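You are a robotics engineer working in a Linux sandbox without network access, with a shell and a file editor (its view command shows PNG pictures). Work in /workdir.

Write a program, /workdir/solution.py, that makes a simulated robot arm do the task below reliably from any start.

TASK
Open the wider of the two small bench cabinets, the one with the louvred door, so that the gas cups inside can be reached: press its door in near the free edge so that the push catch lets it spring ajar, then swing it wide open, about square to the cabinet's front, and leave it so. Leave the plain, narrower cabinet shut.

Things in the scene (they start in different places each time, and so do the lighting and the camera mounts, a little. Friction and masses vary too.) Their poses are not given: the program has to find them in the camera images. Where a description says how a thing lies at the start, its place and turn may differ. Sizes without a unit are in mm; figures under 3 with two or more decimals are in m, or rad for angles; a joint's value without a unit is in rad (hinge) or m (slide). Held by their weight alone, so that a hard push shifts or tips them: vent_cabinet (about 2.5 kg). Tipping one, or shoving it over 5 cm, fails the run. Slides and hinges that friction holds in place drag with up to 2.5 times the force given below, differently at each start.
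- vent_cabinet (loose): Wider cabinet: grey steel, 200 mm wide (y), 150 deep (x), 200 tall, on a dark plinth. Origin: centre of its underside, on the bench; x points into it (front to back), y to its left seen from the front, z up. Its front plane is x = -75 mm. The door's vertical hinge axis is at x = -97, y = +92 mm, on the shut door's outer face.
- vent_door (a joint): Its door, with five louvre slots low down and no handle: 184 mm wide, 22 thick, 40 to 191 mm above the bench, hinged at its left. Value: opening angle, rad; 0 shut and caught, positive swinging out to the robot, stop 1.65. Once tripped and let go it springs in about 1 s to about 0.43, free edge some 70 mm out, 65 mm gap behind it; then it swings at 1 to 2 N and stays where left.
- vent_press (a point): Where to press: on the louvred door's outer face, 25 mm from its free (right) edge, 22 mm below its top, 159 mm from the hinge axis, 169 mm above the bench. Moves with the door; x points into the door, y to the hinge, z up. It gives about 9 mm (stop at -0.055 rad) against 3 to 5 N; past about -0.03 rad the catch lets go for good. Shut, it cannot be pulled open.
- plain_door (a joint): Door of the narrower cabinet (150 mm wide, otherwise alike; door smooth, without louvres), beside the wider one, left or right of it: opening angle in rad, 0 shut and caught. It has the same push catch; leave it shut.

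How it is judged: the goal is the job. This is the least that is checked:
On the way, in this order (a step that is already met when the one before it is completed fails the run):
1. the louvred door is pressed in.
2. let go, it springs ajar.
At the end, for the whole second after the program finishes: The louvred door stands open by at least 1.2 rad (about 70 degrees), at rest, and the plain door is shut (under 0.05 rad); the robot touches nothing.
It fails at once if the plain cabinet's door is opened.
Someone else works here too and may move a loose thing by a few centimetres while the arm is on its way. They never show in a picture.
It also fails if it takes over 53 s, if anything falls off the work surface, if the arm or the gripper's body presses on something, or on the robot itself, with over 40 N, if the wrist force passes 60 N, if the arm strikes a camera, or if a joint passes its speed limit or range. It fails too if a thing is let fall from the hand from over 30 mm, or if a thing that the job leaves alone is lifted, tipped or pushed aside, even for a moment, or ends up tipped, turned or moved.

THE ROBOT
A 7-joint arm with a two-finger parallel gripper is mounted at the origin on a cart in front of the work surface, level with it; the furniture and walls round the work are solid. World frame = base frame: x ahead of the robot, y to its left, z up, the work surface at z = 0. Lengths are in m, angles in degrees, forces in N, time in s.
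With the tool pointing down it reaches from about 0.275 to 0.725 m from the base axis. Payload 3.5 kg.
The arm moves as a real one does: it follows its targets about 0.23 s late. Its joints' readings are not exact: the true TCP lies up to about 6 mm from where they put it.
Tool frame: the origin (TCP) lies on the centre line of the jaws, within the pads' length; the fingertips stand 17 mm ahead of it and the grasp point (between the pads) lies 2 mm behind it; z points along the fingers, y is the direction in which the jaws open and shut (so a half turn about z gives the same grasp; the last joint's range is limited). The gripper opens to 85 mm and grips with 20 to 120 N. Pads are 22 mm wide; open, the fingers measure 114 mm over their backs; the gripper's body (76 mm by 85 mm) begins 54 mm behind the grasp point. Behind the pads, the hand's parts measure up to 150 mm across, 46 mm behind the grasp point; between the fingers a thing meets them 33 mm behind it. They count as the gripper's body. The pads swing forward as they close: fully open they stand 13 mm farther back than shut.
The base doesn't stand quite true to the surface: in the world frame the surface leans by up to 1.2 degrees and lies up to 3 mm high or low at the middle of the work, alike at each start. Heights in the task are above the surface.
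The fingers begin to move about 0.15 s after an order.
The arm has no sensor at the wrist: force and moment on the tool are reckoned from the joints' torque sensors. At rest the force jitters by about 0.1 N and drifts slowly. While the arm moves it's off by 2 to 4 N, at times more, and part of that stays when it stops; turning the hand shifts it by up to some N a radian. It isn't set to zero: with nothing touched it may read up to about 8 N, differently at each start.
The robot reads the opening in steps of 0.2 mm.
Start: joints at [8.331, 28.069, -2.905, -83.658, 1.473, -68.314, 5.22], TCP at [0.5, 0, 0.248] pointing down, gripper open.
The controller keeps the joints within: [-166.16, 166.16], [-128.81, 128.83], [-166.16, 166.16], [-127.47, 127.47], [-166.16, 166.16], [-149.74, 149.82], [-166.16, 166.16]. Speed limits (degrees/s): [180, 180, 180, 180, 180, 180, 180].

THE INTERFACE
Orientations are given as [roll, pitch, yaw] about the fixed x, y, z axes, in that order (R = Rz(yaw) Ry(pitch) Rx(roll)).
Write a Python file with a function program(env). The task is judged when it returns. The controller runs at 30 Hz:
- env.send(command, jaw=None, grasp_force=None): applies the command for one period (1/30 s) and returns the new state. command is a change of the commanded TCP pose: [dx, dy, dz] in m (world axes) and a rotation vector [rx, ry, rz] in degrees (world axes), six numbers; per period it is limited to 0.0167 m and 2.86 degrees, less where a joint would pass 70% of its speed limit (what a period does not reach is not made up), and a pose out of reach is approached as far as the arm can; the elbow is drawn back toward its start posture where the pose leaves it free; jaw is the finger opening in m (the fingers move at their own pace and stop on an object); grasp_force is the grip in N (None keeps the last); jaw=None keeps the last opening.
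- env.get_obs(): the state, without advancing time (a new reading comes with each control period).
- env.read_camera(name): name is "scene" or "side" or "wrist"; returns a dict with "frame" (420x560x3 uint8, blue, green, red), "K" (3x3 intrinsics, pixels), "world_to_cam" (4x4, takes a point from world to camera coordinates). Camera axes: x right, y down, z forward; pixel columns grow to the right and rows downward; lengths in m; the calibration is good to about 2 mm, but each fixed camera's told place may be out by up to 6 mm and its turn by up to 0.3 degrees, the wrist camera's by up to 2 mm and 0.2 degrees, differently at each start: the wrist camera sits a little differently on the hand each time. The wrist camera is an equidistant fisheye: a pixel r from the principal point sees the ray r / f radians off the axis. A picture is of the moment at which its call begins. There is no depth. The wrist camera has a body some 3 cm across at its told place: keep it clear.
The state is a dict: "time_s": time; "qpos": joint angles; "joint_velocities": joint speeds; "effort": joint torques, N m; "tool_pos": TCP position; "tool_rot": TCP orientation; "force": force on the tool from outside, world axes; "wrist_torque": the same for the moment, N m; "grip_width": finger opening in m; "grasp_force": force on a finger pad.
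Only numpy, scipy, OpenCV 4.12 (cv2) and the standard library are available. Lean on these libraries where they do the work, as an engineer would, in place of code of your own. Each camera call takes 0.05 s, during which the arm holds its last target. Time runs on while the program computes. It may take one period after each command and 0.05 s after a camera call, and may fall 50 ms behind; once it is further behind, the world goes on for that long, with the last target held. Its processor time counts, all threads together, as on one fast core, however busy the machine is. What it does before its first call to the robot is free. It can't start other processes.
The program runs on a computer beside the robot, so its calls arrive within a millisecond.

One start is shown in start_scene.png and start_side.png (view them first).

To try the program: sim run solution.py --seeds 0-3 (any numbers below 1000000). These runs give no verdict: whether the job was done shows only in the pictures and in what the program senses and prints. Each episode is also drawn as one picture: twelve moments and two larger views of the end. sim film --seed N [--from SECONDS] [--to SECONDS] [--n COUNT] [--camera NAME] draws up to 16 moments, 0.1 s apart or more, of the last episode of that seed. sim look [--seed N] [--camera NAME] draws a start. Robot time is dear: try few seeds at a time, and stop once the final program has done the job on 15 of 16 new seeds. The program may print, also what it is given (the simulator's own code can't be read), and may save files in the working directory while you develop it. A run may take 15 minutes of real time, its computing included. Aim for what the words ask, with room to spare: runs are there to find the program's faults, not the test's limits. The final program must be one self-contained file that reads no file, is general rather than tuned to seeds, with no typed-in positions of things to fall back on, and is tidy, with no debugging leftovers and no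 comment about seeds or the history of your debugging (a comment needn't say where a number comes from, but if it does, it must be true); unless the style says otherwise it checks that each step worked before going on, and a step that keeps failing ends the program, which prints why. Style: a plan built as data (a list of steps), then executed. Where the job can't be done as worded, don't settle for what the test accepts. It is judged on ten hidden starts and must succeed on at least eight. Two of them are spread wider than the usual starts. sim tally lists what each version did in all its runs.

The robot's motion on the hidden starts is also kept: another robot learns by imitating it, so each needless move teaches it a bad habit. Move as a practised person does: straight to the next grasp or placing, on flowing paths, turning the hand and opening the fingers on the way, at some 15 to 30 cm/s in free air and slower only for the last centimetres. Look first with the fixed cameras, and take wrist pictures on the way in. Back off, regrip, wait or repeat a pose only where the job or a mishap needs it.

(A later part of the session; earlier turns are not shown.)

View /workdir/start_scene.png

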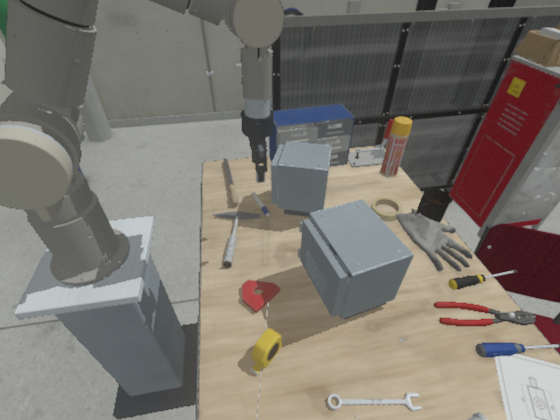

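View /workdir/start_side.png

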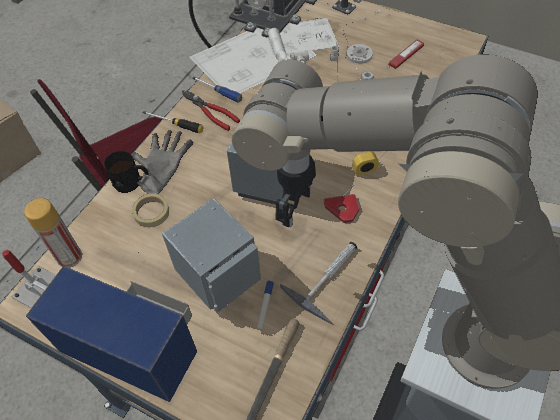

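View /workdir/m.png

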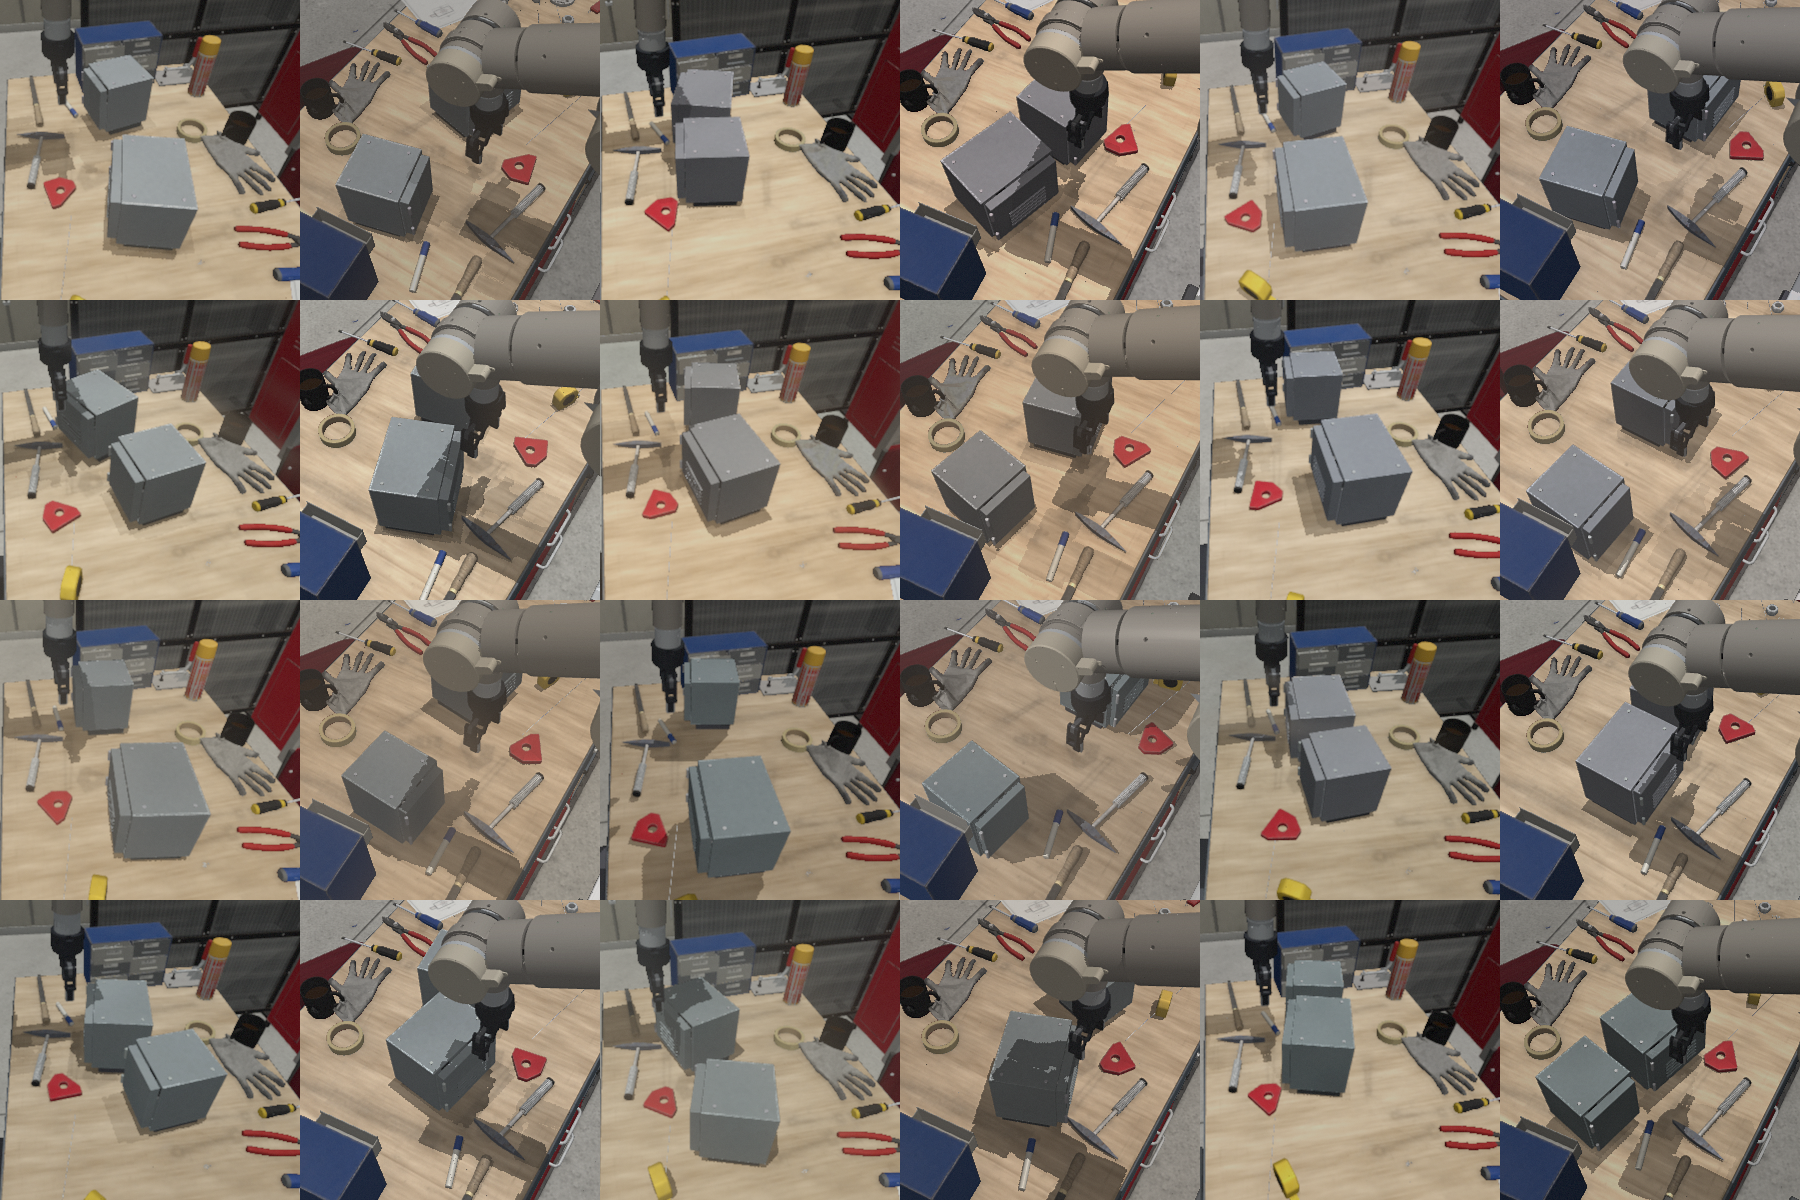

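```bash
cd /workdir; cat > dev/vis.py <<'E'
import cv2
import numpy as np
from scipy import ndimage
from scipy.spatial.transform import Rotation

# Cabinet geometry (m), in the cabinet's frame: x into it, y to its left, z up.
WIDE, NARROW = 0.200, 0.150
HALF_DEPTH, TOP, PLINTH = 0.075, 0.200, 0.030
DOOR_THICK, DOOR_INSET, DOOR_BOTTOM, DOOR_TOP = 0.022, 0.008, 0.040, 0.191

# A cabinet's state is the vector [x, y, z, yaw, door angle].
X, Y, Z, YAW, DOOR = range(5)


def rot_z(angle):
    c, s = np.cos(angle), np.sin(angle)
    return np.array([[c, -s, 0.0], [s, c, 0.0], [0.0, 0.0, 1.0]])


class View:
    """One calibrated picture, as log brightness and warmth (wood against grey steel)."""

    def __init__(self, env, name):
        shot = env.read_camera(name)
        self.fisheye = name == "wrist"
        self.K = np.asarray(shot["K"])
        pose = np.asarray(shot["world_to_cam"])
        self.R, self.t = pose[:3, :3], pose[:3, 3]
        self.eye = -self.R.T @ self.t
        smooth = cv2.GaussianBlur(shot["frame"].astype(np.float32), (0, 0), 1.2 if self.fisheye else 0.6)
        blue, green, red = cv2.split(cv2.log(smooth + 12.0))
        self.image = cv2.merge([green, 2.0 * (red - blue)])

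    def project(self, points):
        p = points @ self.R.T + self.t
        if self.fisheye:
            r = np.hypot(p[..., 0], p[..., 1]) + 1e-9
            scale = np.arctan2(r, p[..., 2]) / r
        else:
            scale = 1.0 / p[..., 2]
        return p[..., :2] * scale[..., None] * self.K[[0, 1], [0, 1]] + self.K[:2, 2]

    def sample(self, pixels):
        return cv2.remap(self.image, pixels.astype(np.float32), None, cv2.INTER_LINEAR,
                         borderMode=cv2.BORDER_REPLICATE)

    def contains(self, pixels, margin=4):
        size = np.array(self.image.shape[1::-1])
        return np.all((pixels > margin) & (pixels < size - 1 - margin), axis=-1)


def box_edges(low, high, spacing):
    """Points spread along a box's twelve edges, with the edges' directions."""
    points, directions = [], []
    for axis in range(3):
        count = max(2, round((high[axis] - low[axis]) / spacing))
        run = low[axis] + (np.arange(count) + 0.5) / count * (high[axis] - low[axis])
        for first in (low, high):
            for second in (low, high):
                p = np.empty((count, 3))
                p[:, axis] = run
                p[:, axis - 1], p[:, axis - 2] = first[axis - 1], second[axis - 2]
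                points.append(p)
                directions.append(np.tile(np.eye(3)[axis], (count, 1)))
    return np.vstack(points), np.vstack(directions)


class Model:
    """A cabinet as two boxes, body and door. The door's frame has its origin on the hinge."""

    def __init__(self, width, spacing=0.012):
        self.width = width
        self.hinge = np.array([-HALF_DEPTH - DOOR_THICK, width / 2 - DOOR_INSET, 0.0])
        self.boxes = [np.array([[-HALF_DEPTH, -width / 2, PLINTH], [HALF_DEPTH, width / 2, TOP]]),
                      np.array([[0.0, 2 * DOOR_INSET - width, DOOR_BOTTOM], [DOOR_THICK, 0.0, DOOR_TOP]])]
        self.edges = [box_edges(*box, spacing) for box in self.boxes]
        self.on_door = np.repeat([False, True], [len(p) for p, _ in self.edges])

    def frames(self, state):
        body = rot_z(state[YAW])
        return [(body, state[:3]), (rot_z(state[YAW] - state[DOOR]), state[:3] + body @ self.hinge)]

    def place(self, state):
        parts = list(zip(self.frames(state), self.edges))
        return (np.vstack([p @ R.T + origin for (R, origin), (p, _) in parts]),
                np.vstack([d @ R.T for (R, _), (_, d) in parts]))

    def hides(self, state, points, eye):
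        hidden = np.zeros(len(points), bool)
        for (R, origin), box in zip(self.frames(state), self.boxes):
            start, ray = (points - origin) @ R, (eye - points) @ R + 1e-12
            a, b = (box[0] + 3e-4 - start) / ray, (box[1] - 3e-4 - start) / ray
            hidden |= np.maximum(np.minimum(a, b).max(1), 0.0) < np.minimum(np.maximum(a, b).min(1), 1.0)
        return hidden


def edge_strength(gradient):
    g = np.hypot(gradient[..., 0], gradient[..., 1])
    return g / (g + 0.05)


def candidates(views, width, centre, half_span, yaws, count, cell=0.004):
    """Likely poses: the outline of the top, matched in pictures rectified to its height."""
    n = int((half_span + 0.14) / cell)
    axis = np.arange(-n, n + 1) * cell
    gx, gy = np.meshgrid(centre[0] + axis, centre[1] + axis)
    grid = np.dstack([gx, gy, np.full_like(gx, TOP)])
    nx, ny = int(round(HALF_DEPTH / cell)), int(round(width / 2 / cell))
    size = (2 * n + 1,) * 2
    score = np.zeros((len(yaws),) + size, np.float32)
    for view in views:
        plan = view.sample(view.project(grid))
        for k, yaw in enumerate(yaws):
            turn = cv2.getRotationMatrix2D((n, n), np.degrees(yaw), 1.0)
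            p = cv2.warpAffine(plan, turn, size, borderMode=cv2.BORDER_REPLICATE)
            top = p[..., 0] - p[..., 1]
            dx = cv2.blur(cv2.Sobel(top, cv2.CV_32F, 1, 0, scale=1 / 8), (1, 5))
            dy = cv2.blur(cv2.Sobel(top, cv2.CV_32F, 0, 1, scale=1 / 8), (5, 1))
            dx = cv2.blur(dx / (np.abs(dx) + 0.03), (1, 2 * ny - 1))
            dy = cv2.blur(dy / (np.abs(dy) + 0.03), (2 * nx - 1, 1))
            up, down = [cv2.dilate(s * dx, np.ones((1, 3), np.uint8)) for s in (1, -1)]
            left, right = [cv2.dilate(s * dy, np.ones((3, 1), np.uint8)) for s in (1, -1)]
            s = np.roll(up, nx, 1) + np.roll(down, -nx, 1) + np.roll(left, ny, 0) + np.roll(right, -ny, 0)
            s -= 3 * np.maximum(cv2.blur(np.abs(p[..., 1]), (2 * nx - 5, 2 * ny - 5)) - 0.25, 0)
            score[k] += cv2.warpAffine(cv2.dilate(s, np.ones((3, 3), np.uint8)), turn, size, flags=cv2.WARP_INVERSE_MAP | cv2.INTER_LINEAR)
    score[:, np.abs(axis) > half_span] = 0
    score[:, :, np.abs(axis) > half_span] = 0
    best, which = score.max(0), score.argmax(0)
    found = []
    for _ in range(count):
        i, j = np.unravel_index(best.argmax(), best.shape)
        found.append((np.array([gx[i, j], gy[i, j], 0.0, yaws[which[i, j]], 0.0]), best[i, j]))
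        cv2.circle(best, (int(j), int(i)), 5, 0, -1)
    return found
E
cat > dev/t1.py <<'E'
import sys,pickle,time; sys.path.insert(0,'dev')
from vis import *
cv2.setNumThreads(1)
np.set_printoptions(precision=3,suppress=True,linewidth=150)
class Env:
    def __init__(s,d): s.d=d
    def read_camera(s,n): return s.d[n]
def draw(img,v,m,st,col,f=1):
    P,_=m.place(st); h=m.hides(st,P,v.eye)
    for u in v.project(P[~h]): cv2.circle(img,tuple(int(round(x)) for x in (u+.5)*f-.5),1,col,-1)
if __name__=='__main__':
  T=[]
  for i in range(16):
    d=pickle.load(open(f'data/s{i}.pkl','rb')); e=Env(d)
    vs=[View(e,'scene'),View(e,'side')]
    ims=[cv2.resize(d[c]['frame'],None,fx=2,fy=2) for c in('scene','side')]
    for w,col in((WIDE,(0,255,0)),(NARROW,(0,0,255))):
        t=time.time();c=candidates(vs,w,(.6,0),.4,np.radians(np.arange(-50,51,4)),4)
        print(i,w,round(time.time()-t,2),[(s[[0,1,3]],round(float(q),2)) for s,q in c])
        for im,v in zip(ims,vs): draw(im,v,Model(w),c[0][0],col,2)
    T.append(np.hstack([ims[0][180:680,440:890],ims[1][180:680,240:750]]))
  cv2.imwrite('m.png',np.vstack([np.hstack(T[i:i+2]) for i in range(0,8,2)]))
  cv2.imwrite('m2.png',np.vstack([np.hstack(T[i:i+2]) for i in range(8,16,2)]))
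E
python3 dev/t1.py | sed 's/array//g'
```

View /workdir/m2.png

```text
0 0.2 0.17 [(([ 0.668, -0.072,  0.384]), 5.53), (([0.704, 0.2  , 0.105]), 4.42), (([ 0.664, -0.092,  0.314]), 4.2), (([ 0.648, -0.076,  0.384]), 4.16)]
0 0.15 0.18 [(([0.704, 0.216, 0.105]), 6.76), (([ 0.652, -0.048,  0.384]), 5.06), (([0.684, 0.212, 0.105]), 4.9), (([0.7  , 0.236, 0.105]), 4.64)]
1 0.2 0.2 [(([ 0.66 ,  0.056, -0.454]), 6.74), (([ 0.68 ,  0.064, -0.454]), 5.98), (([ 0.652,  0.076, -0.454]), 5.02), (([ 0.636,  0.06 , -0.454]), 4.06)]
1 0.15 0.18 [(([ 0.78 , -0.212,  0.175]), 5.57), (([ 0.652,  0.036, -0.454]), 5.15), (([ 0.672,  0.076, -0.454]), 5.11), (([ 0.676,  0.096, -0.454]), 4.59)]
2 0.2 0.2 [(([ 0.7  , -0.104, -0.105]), 5.59), (([ 0.736,  0.196, -0.175]), 4.51), (([ 0.696, -0.124, -0.105]), 4.47), (([ 0.732,  0.152, -0.175]), 4.4)]
2 0.15 0.19 [(([ 0.728,  0.172, -0.175]), 6.68), (([ 0.704,  0.176, -0.175]), 4.98), (([ 0.748,  0.176, -0.244]), 4.95), (([ 0.704, -0.08 , -0.105]), 4.71)]
3 0.2 0.21 [(([0.68 , 0.144, 0.244]), 6.84), (([0.656, 0.14 , 0.244]), 5.07), (([0.7  , 0.14 , 0.244]), 4.76), (([0.684, 0.124, 0.244]), 4.19)]
3 0.15 0.23 [(([0.692, 0.124, 0.244]), 5.25), (([0.676, 0.164, 0.244]), 5.16), (([ 0.532, -0.172, -0.244]), 4.27), (([0.68 , 0.184, 0.244]), 4.19)]
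4 0.2 0.24 [(([0.684, 0.172, 0.244]), 4.93), (([0.696, 0.132, 0.244]), 4.51), (([ 0.68 , -0.256, -0.244]), 4.23), (([ 0.676, -0.236, -0.244]), 4.04)]
4 0.15 0.24 [(([0.688, 0.152, 0.244]), 6.97), (([0.668, 0.144, 0.244]), 5.08), (([0.692, 0.132, 0.244]), 4.64), (([0.692, 0.172, 0.244]), 4.05)]
5 0.2 0.25 [(([ 0.656,  0.132, -0.314]), 6.55), (([ 0.676,  0.136, -0.384]), 5.36), (([ 0.672,  0.116, -0.314]), 5.07), (([ 0.652,  0.112, -0.314]), 4.54)]
5 0.15 0.24 [(([ 0.664,  0.148, -0.314]), 5.29), (([ 0.624, -0.092, -0.175]), 5.2), (([ 0.648,  0.108, -0.314]), 4.93), (([ 0.684,  0.156, -0.314]), 4.35)]
6 0.2 0.25 [(([0.68 , 0.14 , 0.244]), 4.88), (([0.676, 0.184, 0.244]), 4.66), (([ 0.608, -0.216, -0.035]), 3.88), (([0.672, 0.204, 0.244]), 3.7)]
6 0.15 0.22 [(([0.672, 0.16 , 0.244]), 6.9), (([0.692, 0.156, 0.244]), 5.53), (([0.688, 0.176, 0.244]), 5.42), (([0.652, 0.156, 0.244]), 4.87)]
7 0.2 0.2 [(([0.62 , 0.092, 0.384]), 6.77), (([0.624, 0.112, 0.384]), 5.27), (([0.6  , 0.088, 0.384]), 4.48), (([0.64 , 0.096, 0.314]), 4.08)]
7 0.15 0.14 [(([0.628, 0.072, 0.384]), 5.57), (([0.616, 0.116, 0.384]), 4.89), (([ 0.708, -0.192,  0.175]), 4.65), (([0.632, 0.092, 0.384]), 4.28)]
8 0.2 0.17 [(([ 0.652, -0.148,  0.175]), 4.83), (([ 0.7  ,  0.196, -0.175]), 4.53), (([ 0.688,  0.144, -0.244]), 4.34), (([ 0.708,  0.176, -0.244]), 4.04)]
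8 0.15 0.13 [(([ 0.692,  0.16 , -0.244]), 6.35), (([ 0.712,  0.168, -0.244]), 5.88), (([ 0.672,  0.164, -0.244]), 4.88), (([ 0.688,  0.18 , -0.244]), 3.87)]
9 0.2 0.14 [(([ 0.696, -0.148,  0.035]), 5.76), (([ 0.66 ,  0.192, -0.035]), 4.62), (([ 0.688, -0.168,  0.035]), 4.36), (([ 0.664,  0.22 , -0.035]), 4.05)]
9 0.15 0.15 [(([ 0.66 ,  0.22 , -0.105]), 6.66), (([ 0.64 ,  0.224, -0.105]), 5.15), (([ 0.656,  0.24 , -0.035]), 4.62), (([ 0.62 ,  0.22 , -0.105]), 4.61)]
10 0.2 0.14 [(([ 0.648,  0.144, -0.105]), 4.24), (([ 0.648,  0.188, -0.035]), 4.06), (([ 0.684, -0.26 , -0.175]), 3.78), (([ 0.652,  0.208, -0.035]), 3.38)]
10 0.15 0.18 [(([ 0.652,  0.168, -0.035]), 5.92), (([ 0.672,  0.16 , -0.035]), 4.3), (([ 0.648,  0.148, -0.035]), 4.23), (([ 0.624,  0.164, -0.035]), 4.07)]
11 0.2 0.14 [(([ 0.664,  0.184, -0.175]), 4.84), (([ 0.668,  0.204, -0.105]), 4.29), (([ 0.604, -0.288, -0.035]), 4.24), (([ 0.608, -0.268, -0.035]), 3.85)]
11 0.15 0.14 [(([ 0.668,  0.208, -0.175]), 6.52), (([ 0.648,  0.212, -0.105]), 5.18), (([ 0.672,  0.228, -0.105]), 5.09), (([ 0.664,  0.188, -0.175]), 4.57)]
12 0.2 0.13 [(([ 0.636,  0.048, -0.035]), 6.89), (([ 0.616,  0.052, -0.105]), 5.02), (([ 0.64 ,  0.028, -0.035]), 4.81), (([ 0.632,  0.068, -0.035]), 4.67)]
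12 0.15 0.13 [(([ 0.636,  0.072, -0.035]), 5.21), (([ 0.636,  0.028, -0.035]), 5.12), (([ 0.64 ,  0.008, -0.035]), 4.3), (([ 0.64 ,  0.052, -0.035]), 4.28)]
13 0.2 0.13 [(([ 0.64 ,  0.008, -0.175]), 6.43), (([ 0.644, -0.012, -0.175]), 5.07), (([ 0.62 ,  0.   , -0.175]), 5.06), (([ 0.644,  0.028, -0.175]), 3.93)]
13 0.15 0.13 [(([ 0.72 , -0.22 ,  0.105]), 5.41), (([ 0.64 ,  0.028, -0.175]), 5.13), (([ 0.628, -0.012, -0.175]), 4.75), (([ 0.644,  0.008, -0.175]), 4.17)]
14 0.2 0.13 [(([0.616, 0.052, 0.314]), 5.26), (([0.62 , 0.072, 0.314]), 4.23), (([ 0.656, -0.048,  0.384]), 3.45), (([0.62 , 0.032, 0.314]), 3.36)]
14 0.15 0.13 [(([0.624, 0.032, 0.314]), 5.31), (([0.628, 0.052, 0.314]), 4.39), (([ 0.64 , -0.272, -0.314]), 4.24), (([ 0.648, -0.032,  0.384]), 3.78)]
15 0.2 0.13 [(([ 0.628, -0.072, -0.314]), 4.97), (([ 0.648, -0.068, -0.244]), 4.4), (([ 0.68 ,  0.14 , -0.244]), 4.28), (([ 0.692,  0.172, -0.244]), 4.25)]
15 0.15 0.13 [(([ 0.684,  0.152, -0.244]), 6.71), (([ 0.664,  0.16 , -0.244]), 5.21), (([ 0.704,  0.156, -0.244]), 4.71), (([ 0.688,  0.172, -0.244]), 4.55)]
```

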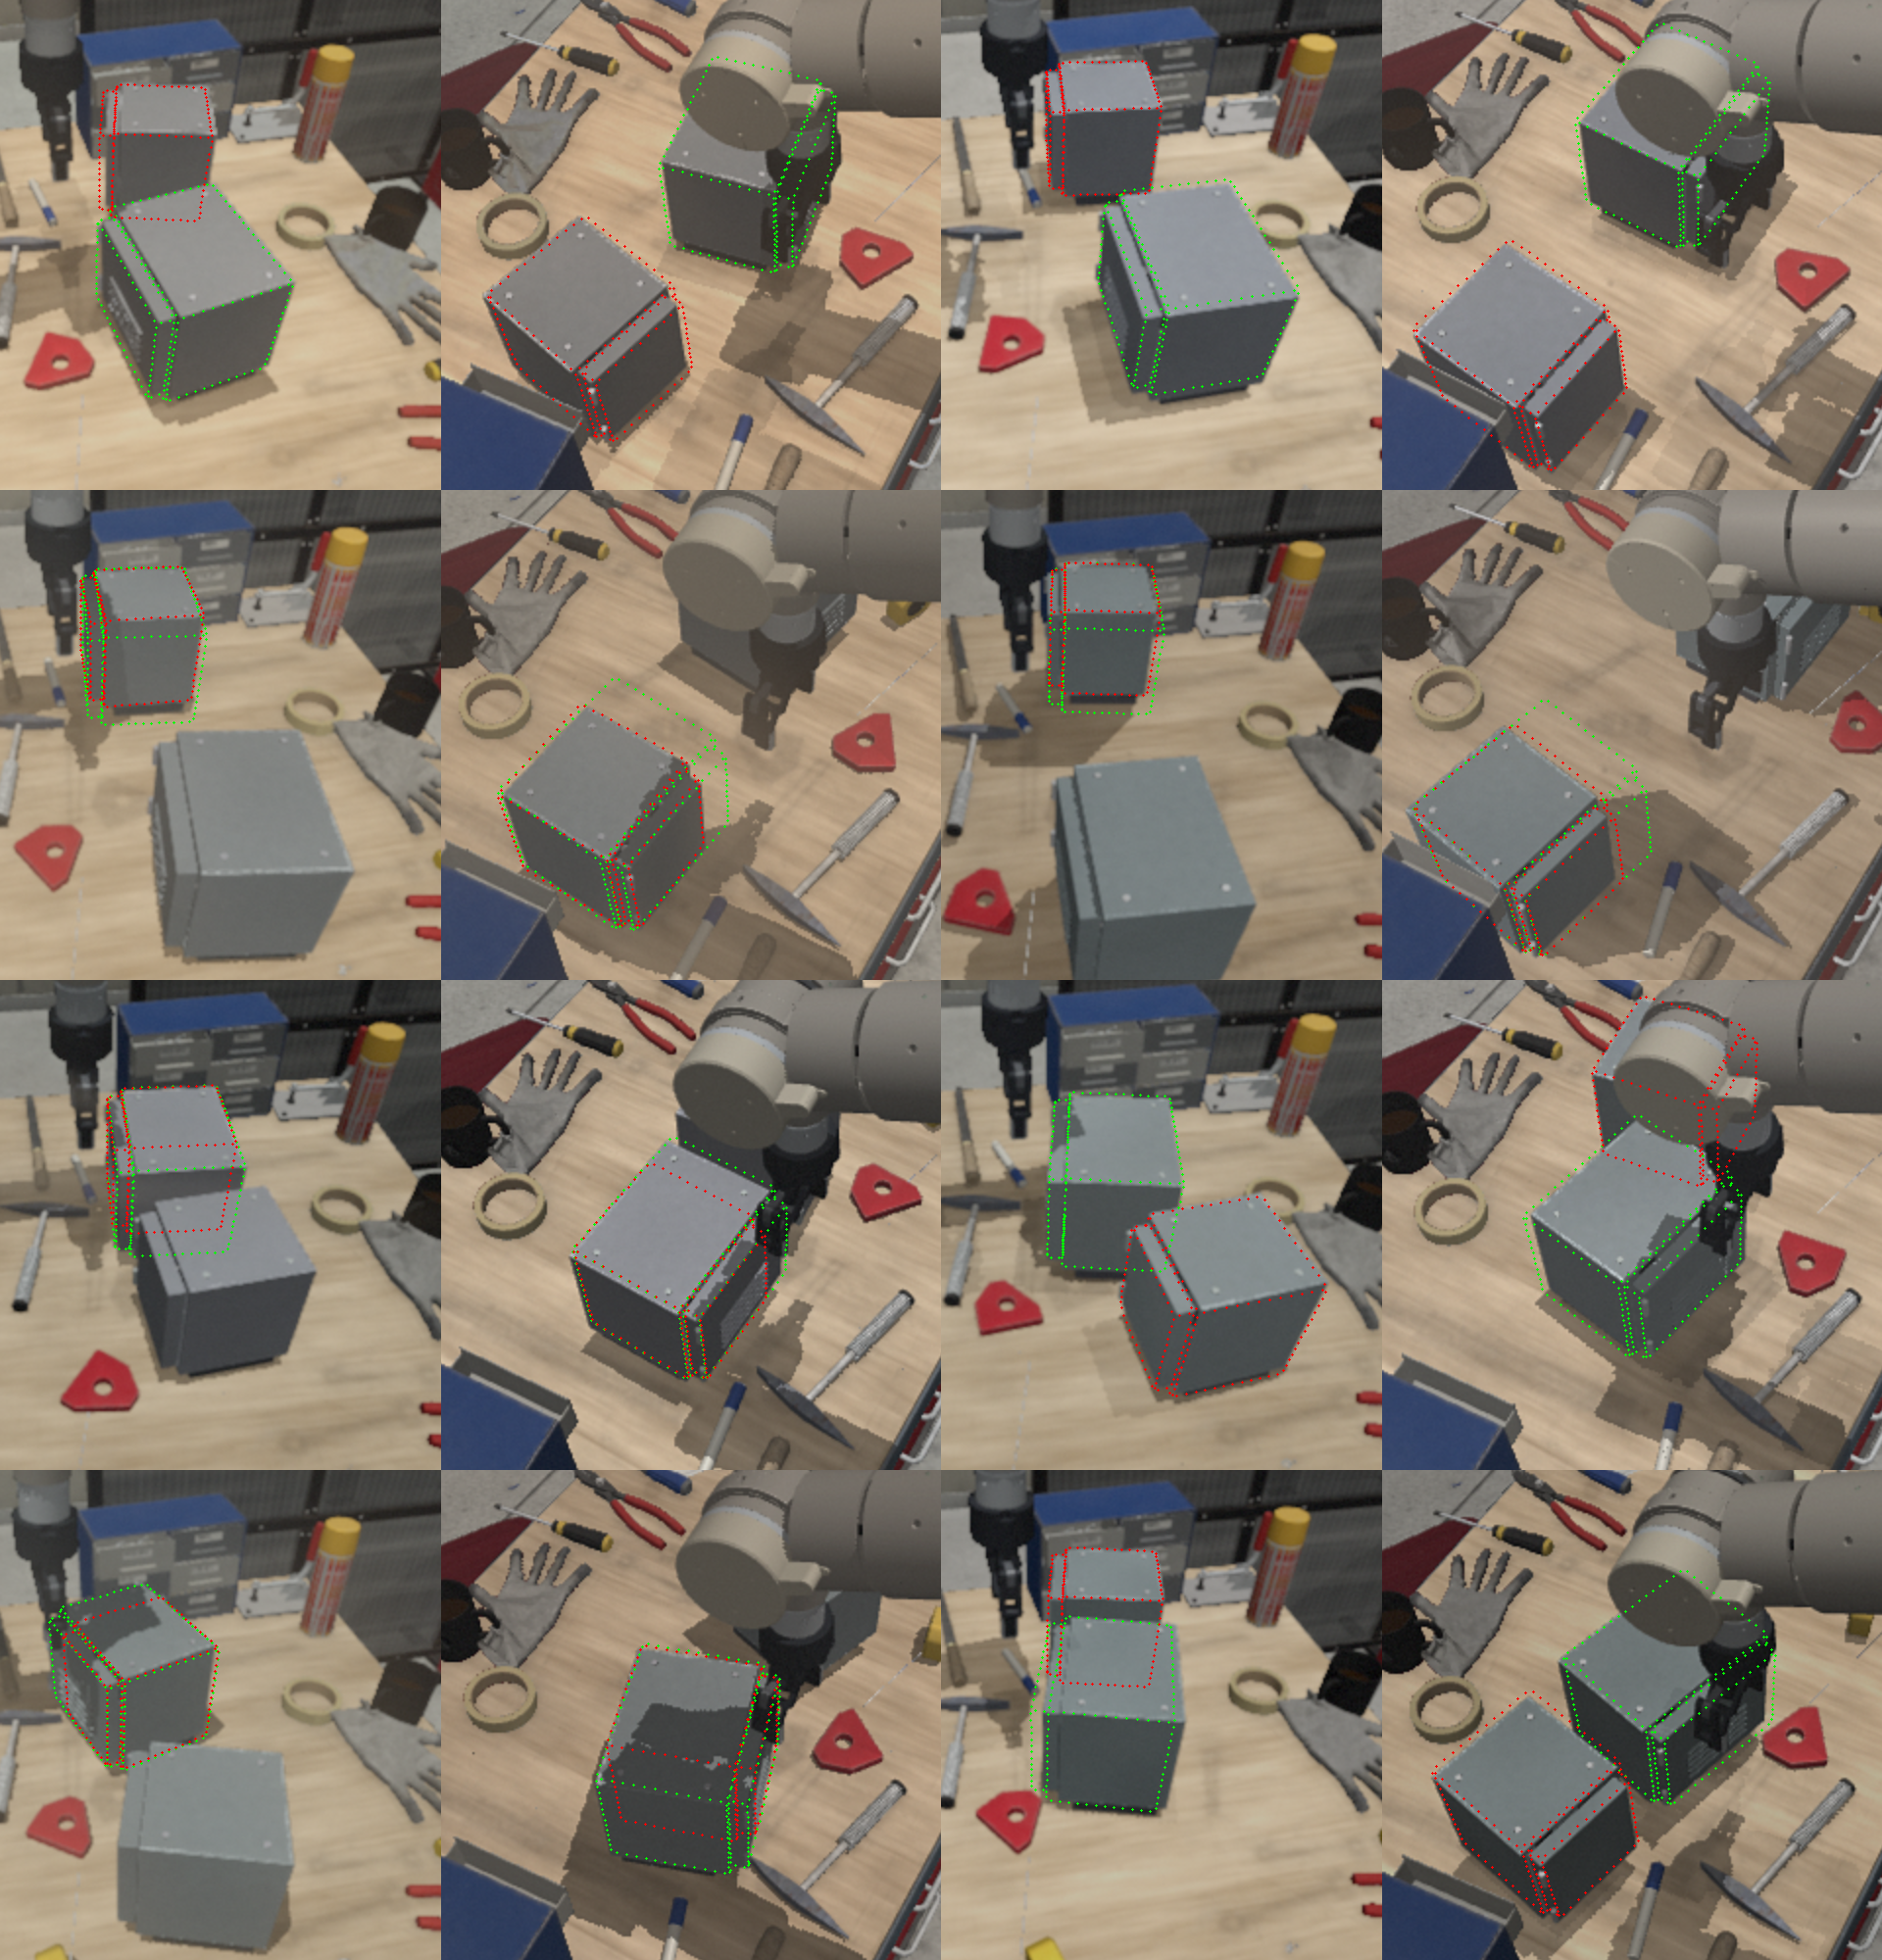

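```bash
cd /workdir; cat >> dev/vis.py <<'E'


class EdgeScan:
    """The picture's edge strength along level lines across each visible edge of the model."""

    def __init__(self, view, model, state, reach, step, others=()):
        points, along = model.place(state)
        seen = view.contains(view.project(points)) & ~model.hides(state, points, view.eye)
        for other, other_state in others:
            seen &= ~other.hides(other_state, points, view.eye)
        sight = np.cross(along, points - view.eye)
        sight /= np.linalg.norm(sight, axis=1, keepdims=True)
        across = np.where(np.abs(along[:, 2:]) > 0.5, sight, np.cross(along, [0.0, 0.0, 1.0]))
        gain = np.sum(sight * across, axis=1)
        seen &= np.abs(gain) > 0.2
        self.count = int(seen.sum())
        if not self.count:
            return
        # How far each edge moves along its scan line per unit change of the state.
        moves = [(model.place(state + 1e-4 * unit)[0] - points) / 1e-4 for unit in np.eye(5)]
        self.jacobian = (np.einsum("kni,ni->nk", moves, sight)[seen] / gain[seen, None])
        n = int(round(reach / step))
        self.step, self.offsets = step, np.arange(-n, n + 1) * step
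        line = (np.arange(-n - 1, n + 2) * step)[None, :, None] * across[seen, None] + points[seen, None]
        pixels = view.project(line)
        profile = view.sample(pixels)
        spread = np.linalg.norm(pixels[:, n + 2] - pixels[:, n], axis=1)
        change = (profile[:, 2:] - profile[:, :-2]) * np.maximum(1.0, 2.5 / spread)[:, None, None]
        self.contrast = np.hypot(change[..., 0], change[..., 1])
        # One side of a cabinet's edge is grey; shadows and grain on the wood are warm on both.
        warmth = ndimage.minimum_filter1d(np.abs(profile[:, 1:-1, 1]), 5, axis=1)
        self.contrast *= np.clip((0.55 - warmth) / 0.2, 0.0, 1.0) * view.contains(pixels[:, 1:-1])
        self.strength = (self.contrast / (self.contrast + 0.12)).astype(np.float32)

    def scores(self, changes, slack):
        """Mean edge strength under the model for each change of the state."""
        strength = ndimage.maximum_filter1d(self.strength, 2 * slack + 1, axis=1)
        width = len(self.offsets)
        index = (changes @ self.jacobian.T / self.step + width / 2).astype(np.int32).clip(0, width - 1)
        return strength.ravel()[index + width * np.arange(self.count, dtype=np.int32)].mean(axis=1)

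    def solve(self, error, sigma, tolerance):
        """Change of state that lays the edges on the nearest contrast peaks, within a prior."""
        c = self.contrast
        peak = np.zeros(c.shape, bool)
        peak[:, 1:-1] = (c[:, 1:-1] > c[:, :-2]) & (c[:, 1:-1] >= c[:, 2:])
        before, after = np.roll(c, 1, axis=1), np.roll(c, -1, axis=1)
        place = self.offsets + peak * self.step * 0.5 * (after - before) / np.maximum(2 * c - before - after, 1e-6)
        rows, change = np.arange(self.count), np.zeros(5)
        for scale in tolerance * np.array([3.0, 2.0, 1.5, 1.0, 1.0]):
            miss = place - (self.jacobian @ change)[:, None]
            merit = peak * self.strength ** 2 / (1.0 + (miss / scale) ** 2) ** 2
            pick = merit.argmax(axis=1)
            weight = np.sqrt(merit[rows, pick]) / (3 * tolerance)
            change = np.linalg.lstsq(np.vstack([self.jacobian * weight[:, None], np.diag(1 / sigma)]),
                                     np.r_[place[rows, pick] * weight, error / sigma], rcond=None)[0]
        return change


def grid(*axes):
    return np.stack(np.meshgrid(*axes), axis=-1).reshape(-1, len(axes))


NEAR = grid(*[np.arange(-3, 4) * 0.004] * 2, [0.0], np.arange(-2, 3) * 0.03, [0.0])


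def refine(view, model, state, sigma, others=()):
    tol = 0.0006 if view.fisheye else 0.0015
    prior = state
    scan = EdgeScan(view, model, state, 0.024, 0.002, others)
    if scan.count < 15:
        return state, 0.0
    state = state + NEAR[scan.scores(NEAR, 1).argmax()]
    for _ in range(2):
        scan = EdgeScan(view, model, state, 12 * tol, tol, others)
        change = scan.solve(prior - state, sigma, tol)
        state = state + change
    return state, float(scan.scores(change[None], 1)[0])
E
sed -i 's/PLINTH = 0.075, 0.200, 0.030/PLINTH = 0.075, 0.200, 0.032/' dev/vis.py
cat > dev/t2.py <<'E'
from t1 import *
T=[]
for i in range(16):
    d=pickle.load(open(f'data/s{i}.pkl','rb')); e=Env(d)
    vs=[View(e,'scene'),View(e,'side')]
    ims=[cv2.resize(d[c]['frame'],None,fx=3,fy=3) for c in('scene','side')]
    R={}
    t=time.time()
    for w in (WIDE,NARROW):
        m=Model(w);R[w]=[]
        for s,q in candidates(vs,w,(.6,0),.4,np.radians(np.arange(-50,51,4)),8):
            f=[refine(v,m,s,np.array([.02,.02,.003,.1,.001])) for v in vs]
            R[w].append((s,q,f))
    pairs=sorted([(sum(x[1] for x in a[2]+b[2]),a[1]+b[1],a,b) for a in R[WIDE] for b in R[NARROW] if np.linalg.norm(a[0][:2]-b[0][:2])>.17],key=lambda p:-p[0])
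    p=pairs[0]; alt=[q for q in pairs if np.linalg.norm(q[2][0][:2]-p[2][0][:2])>.1]
    print(i,round(time.time()-t,2),round(p[0],2),round(p[1],2),'alt',[(round(q[0],2),round(float(q[1]),2)) for q in alt[:1]],*[f'{s[:4]} {q:.2f}' for s,q in p[2][2]],'| plain',p[3][0][[0,1,3]],[round(q,2) for s,q in p[3][2]])
    for w,c,col in((WIDE,p[2],(0,255,0)),(NARROW,p[3],(0,0,255))):
        for im,v,f in zip(ims,vs,c[2]): draw(im,v,Model(w),f[0],col,3)
    T.append(np.hstack([ims[0][270:1020,660:1335],ims[1][270:1020,360:1125]]))
cv2.imwrite('m.png',np.vstack([T[3],T[14]]))
E
OMP_NUM_THREADS=1 python3 dev/t2.py
```

View /workdir/m.png

```text
0 0.65 2.65 10.96 alt [(2.27, 8.09)] [ 0.667 -0.08   0.001  0.34 ] 0.69 [ 0.66  -0.074 -0.     0.357] 0.64 | plain [0.704 0.216 0.105] [0.58, 0.74]
1 0.63 2.82 11.55 alt [(2.23, 8.92)] [ 0.669  0.058 -0.001 -0.442] 0.74 [ 0.665  0.059 -0.001 -0.461] 0.80 | plain [ 0.78  -0.212  0.175] [0.78, 0.49]
2 0.48 2.93 12.27 alt [(2.52, 9.11)] [ 0.693 -0.112 -0.001 -0.087] 0.77 [ 0.701 -0.105  0.    -0.087] 0.67 | plain [ 0.728  0.172 -0.175] [0.67, 0.82]
3 0.45 2.84 11.0 alt [] [ 0.681  0.141 -0.     0.241] 0.66 [ 0.686  0.146 -0.     0.244] 0.75 | plain [ 0.552 -0.164 -0.175] [0.75, 0.68]
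4 0.47 2.74 8.67 alt [(2.27, 7.43)] [ 0.676 -0.243 -0.    -0.245] 0.73 [ 0.678 -0.24  -0.    -0.219] 0.48 | plain [0.692 0.132 0.244] [0.73, 0.79]
5 0.48 2.83 10.57 alt [(2.28, 9.35)] [ 0.663  0.125 -0.001 -0.331] 0.60 [ 0.662  0.131 -0.    -0.368] 0.82 | plain [ 0.624 -0.092 -0.175] [0.74, 0.68]
6 0.52 2.84 9.02 alt [(2.33, 6.78)] [ 0.606 -0.209 -0.    -0.035] 0.73 [ 0.607 -0.21   0.    -0.022] 0.56 | plain [0.692 0.156 0.244] [0.73, 0.82]
7 0.45 2.63 11.42 alt [(2.21, 8.52)] [ 0.62   0.091 -0.     0.367] 0.65 [ 0.62   0.099 -0.     0.405] 0.76 | plain [ 0.708 -0.192  0.175] [0.74, 0.48]
8 0.48 2.68 8.69 alt [(2.3, 8.29)] [ 0.656 -0.147 -0.     0.167] 0.74 [ 0.649 -0.156  0.     0.128] 0.56 | plain [ 0.688  0.18  -0.244] [0.63, 0.76]
9 0.47 2.85 12.42 alt [(2.47, 8.31)] [ 0.691 -0.158  0.     0.022] 0.79 [ 0.689 -0.148 -0.     0.025] 0.58 | plain [ 0.66   0.22  -0.105] [0.74, 0.74]
10 0.66 2.39 8.01 alt [(2.06, 7.65)] [ 0.676 -0.261  0.    -0.148] 0.72 [ 0.684 -0.254 -0.    -0.241] 0.37 | plain [ 0.648  0.148 -0.035] [0.64, 0.66]
11 0.42 2.78 10.37 alt [(1.83, 7.34)] [ 0.608 -0.279 -0.002 -0.04 ] 0.79 [ 0.623 -0.275  0.    -0.007] 0.50 | plain [ 0.668  0.208 -0.175] [0.74, 0.76]
12 0.42 2.78 10.88 alt [] [ 0.637  0.044 -0.001 -0.022] 0.66 [ 0.636  0.055 -0.    -0.   ] 0.82 | plain [ 0.652 -0.184  0.105] [0.77, 0.53]
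13 0.43 2.49 10.48 alt [(2.03, 8.83)] [ 0.637  0.001  0.    -0.175] 0.64 [ 0.635  0.002 -0.001 -0.169] 0.69 | plain [ 0.72  -0.22   0.105] [0.72, 0.45]
14 0.45 2.43 8.47 alt [(1.93, 7.69)] [ 0.613  0.06  -0.     0.322] 0.62 [0.616 0.058 0.    0.343] 0.69 | plain [ 0.64  -0.272 -0.314] [0.67, 0.44]
15 0.53 2.92 11.68 alt [(2.55, 8.67)] [ 0.638 -0.074 -0.    -0.287] 0.77 [ 0.634 -0.066 -0.001 -0.271] 0.75 | plain [ 0.684  0.152 -0.244] [0.58, 0.82]
```

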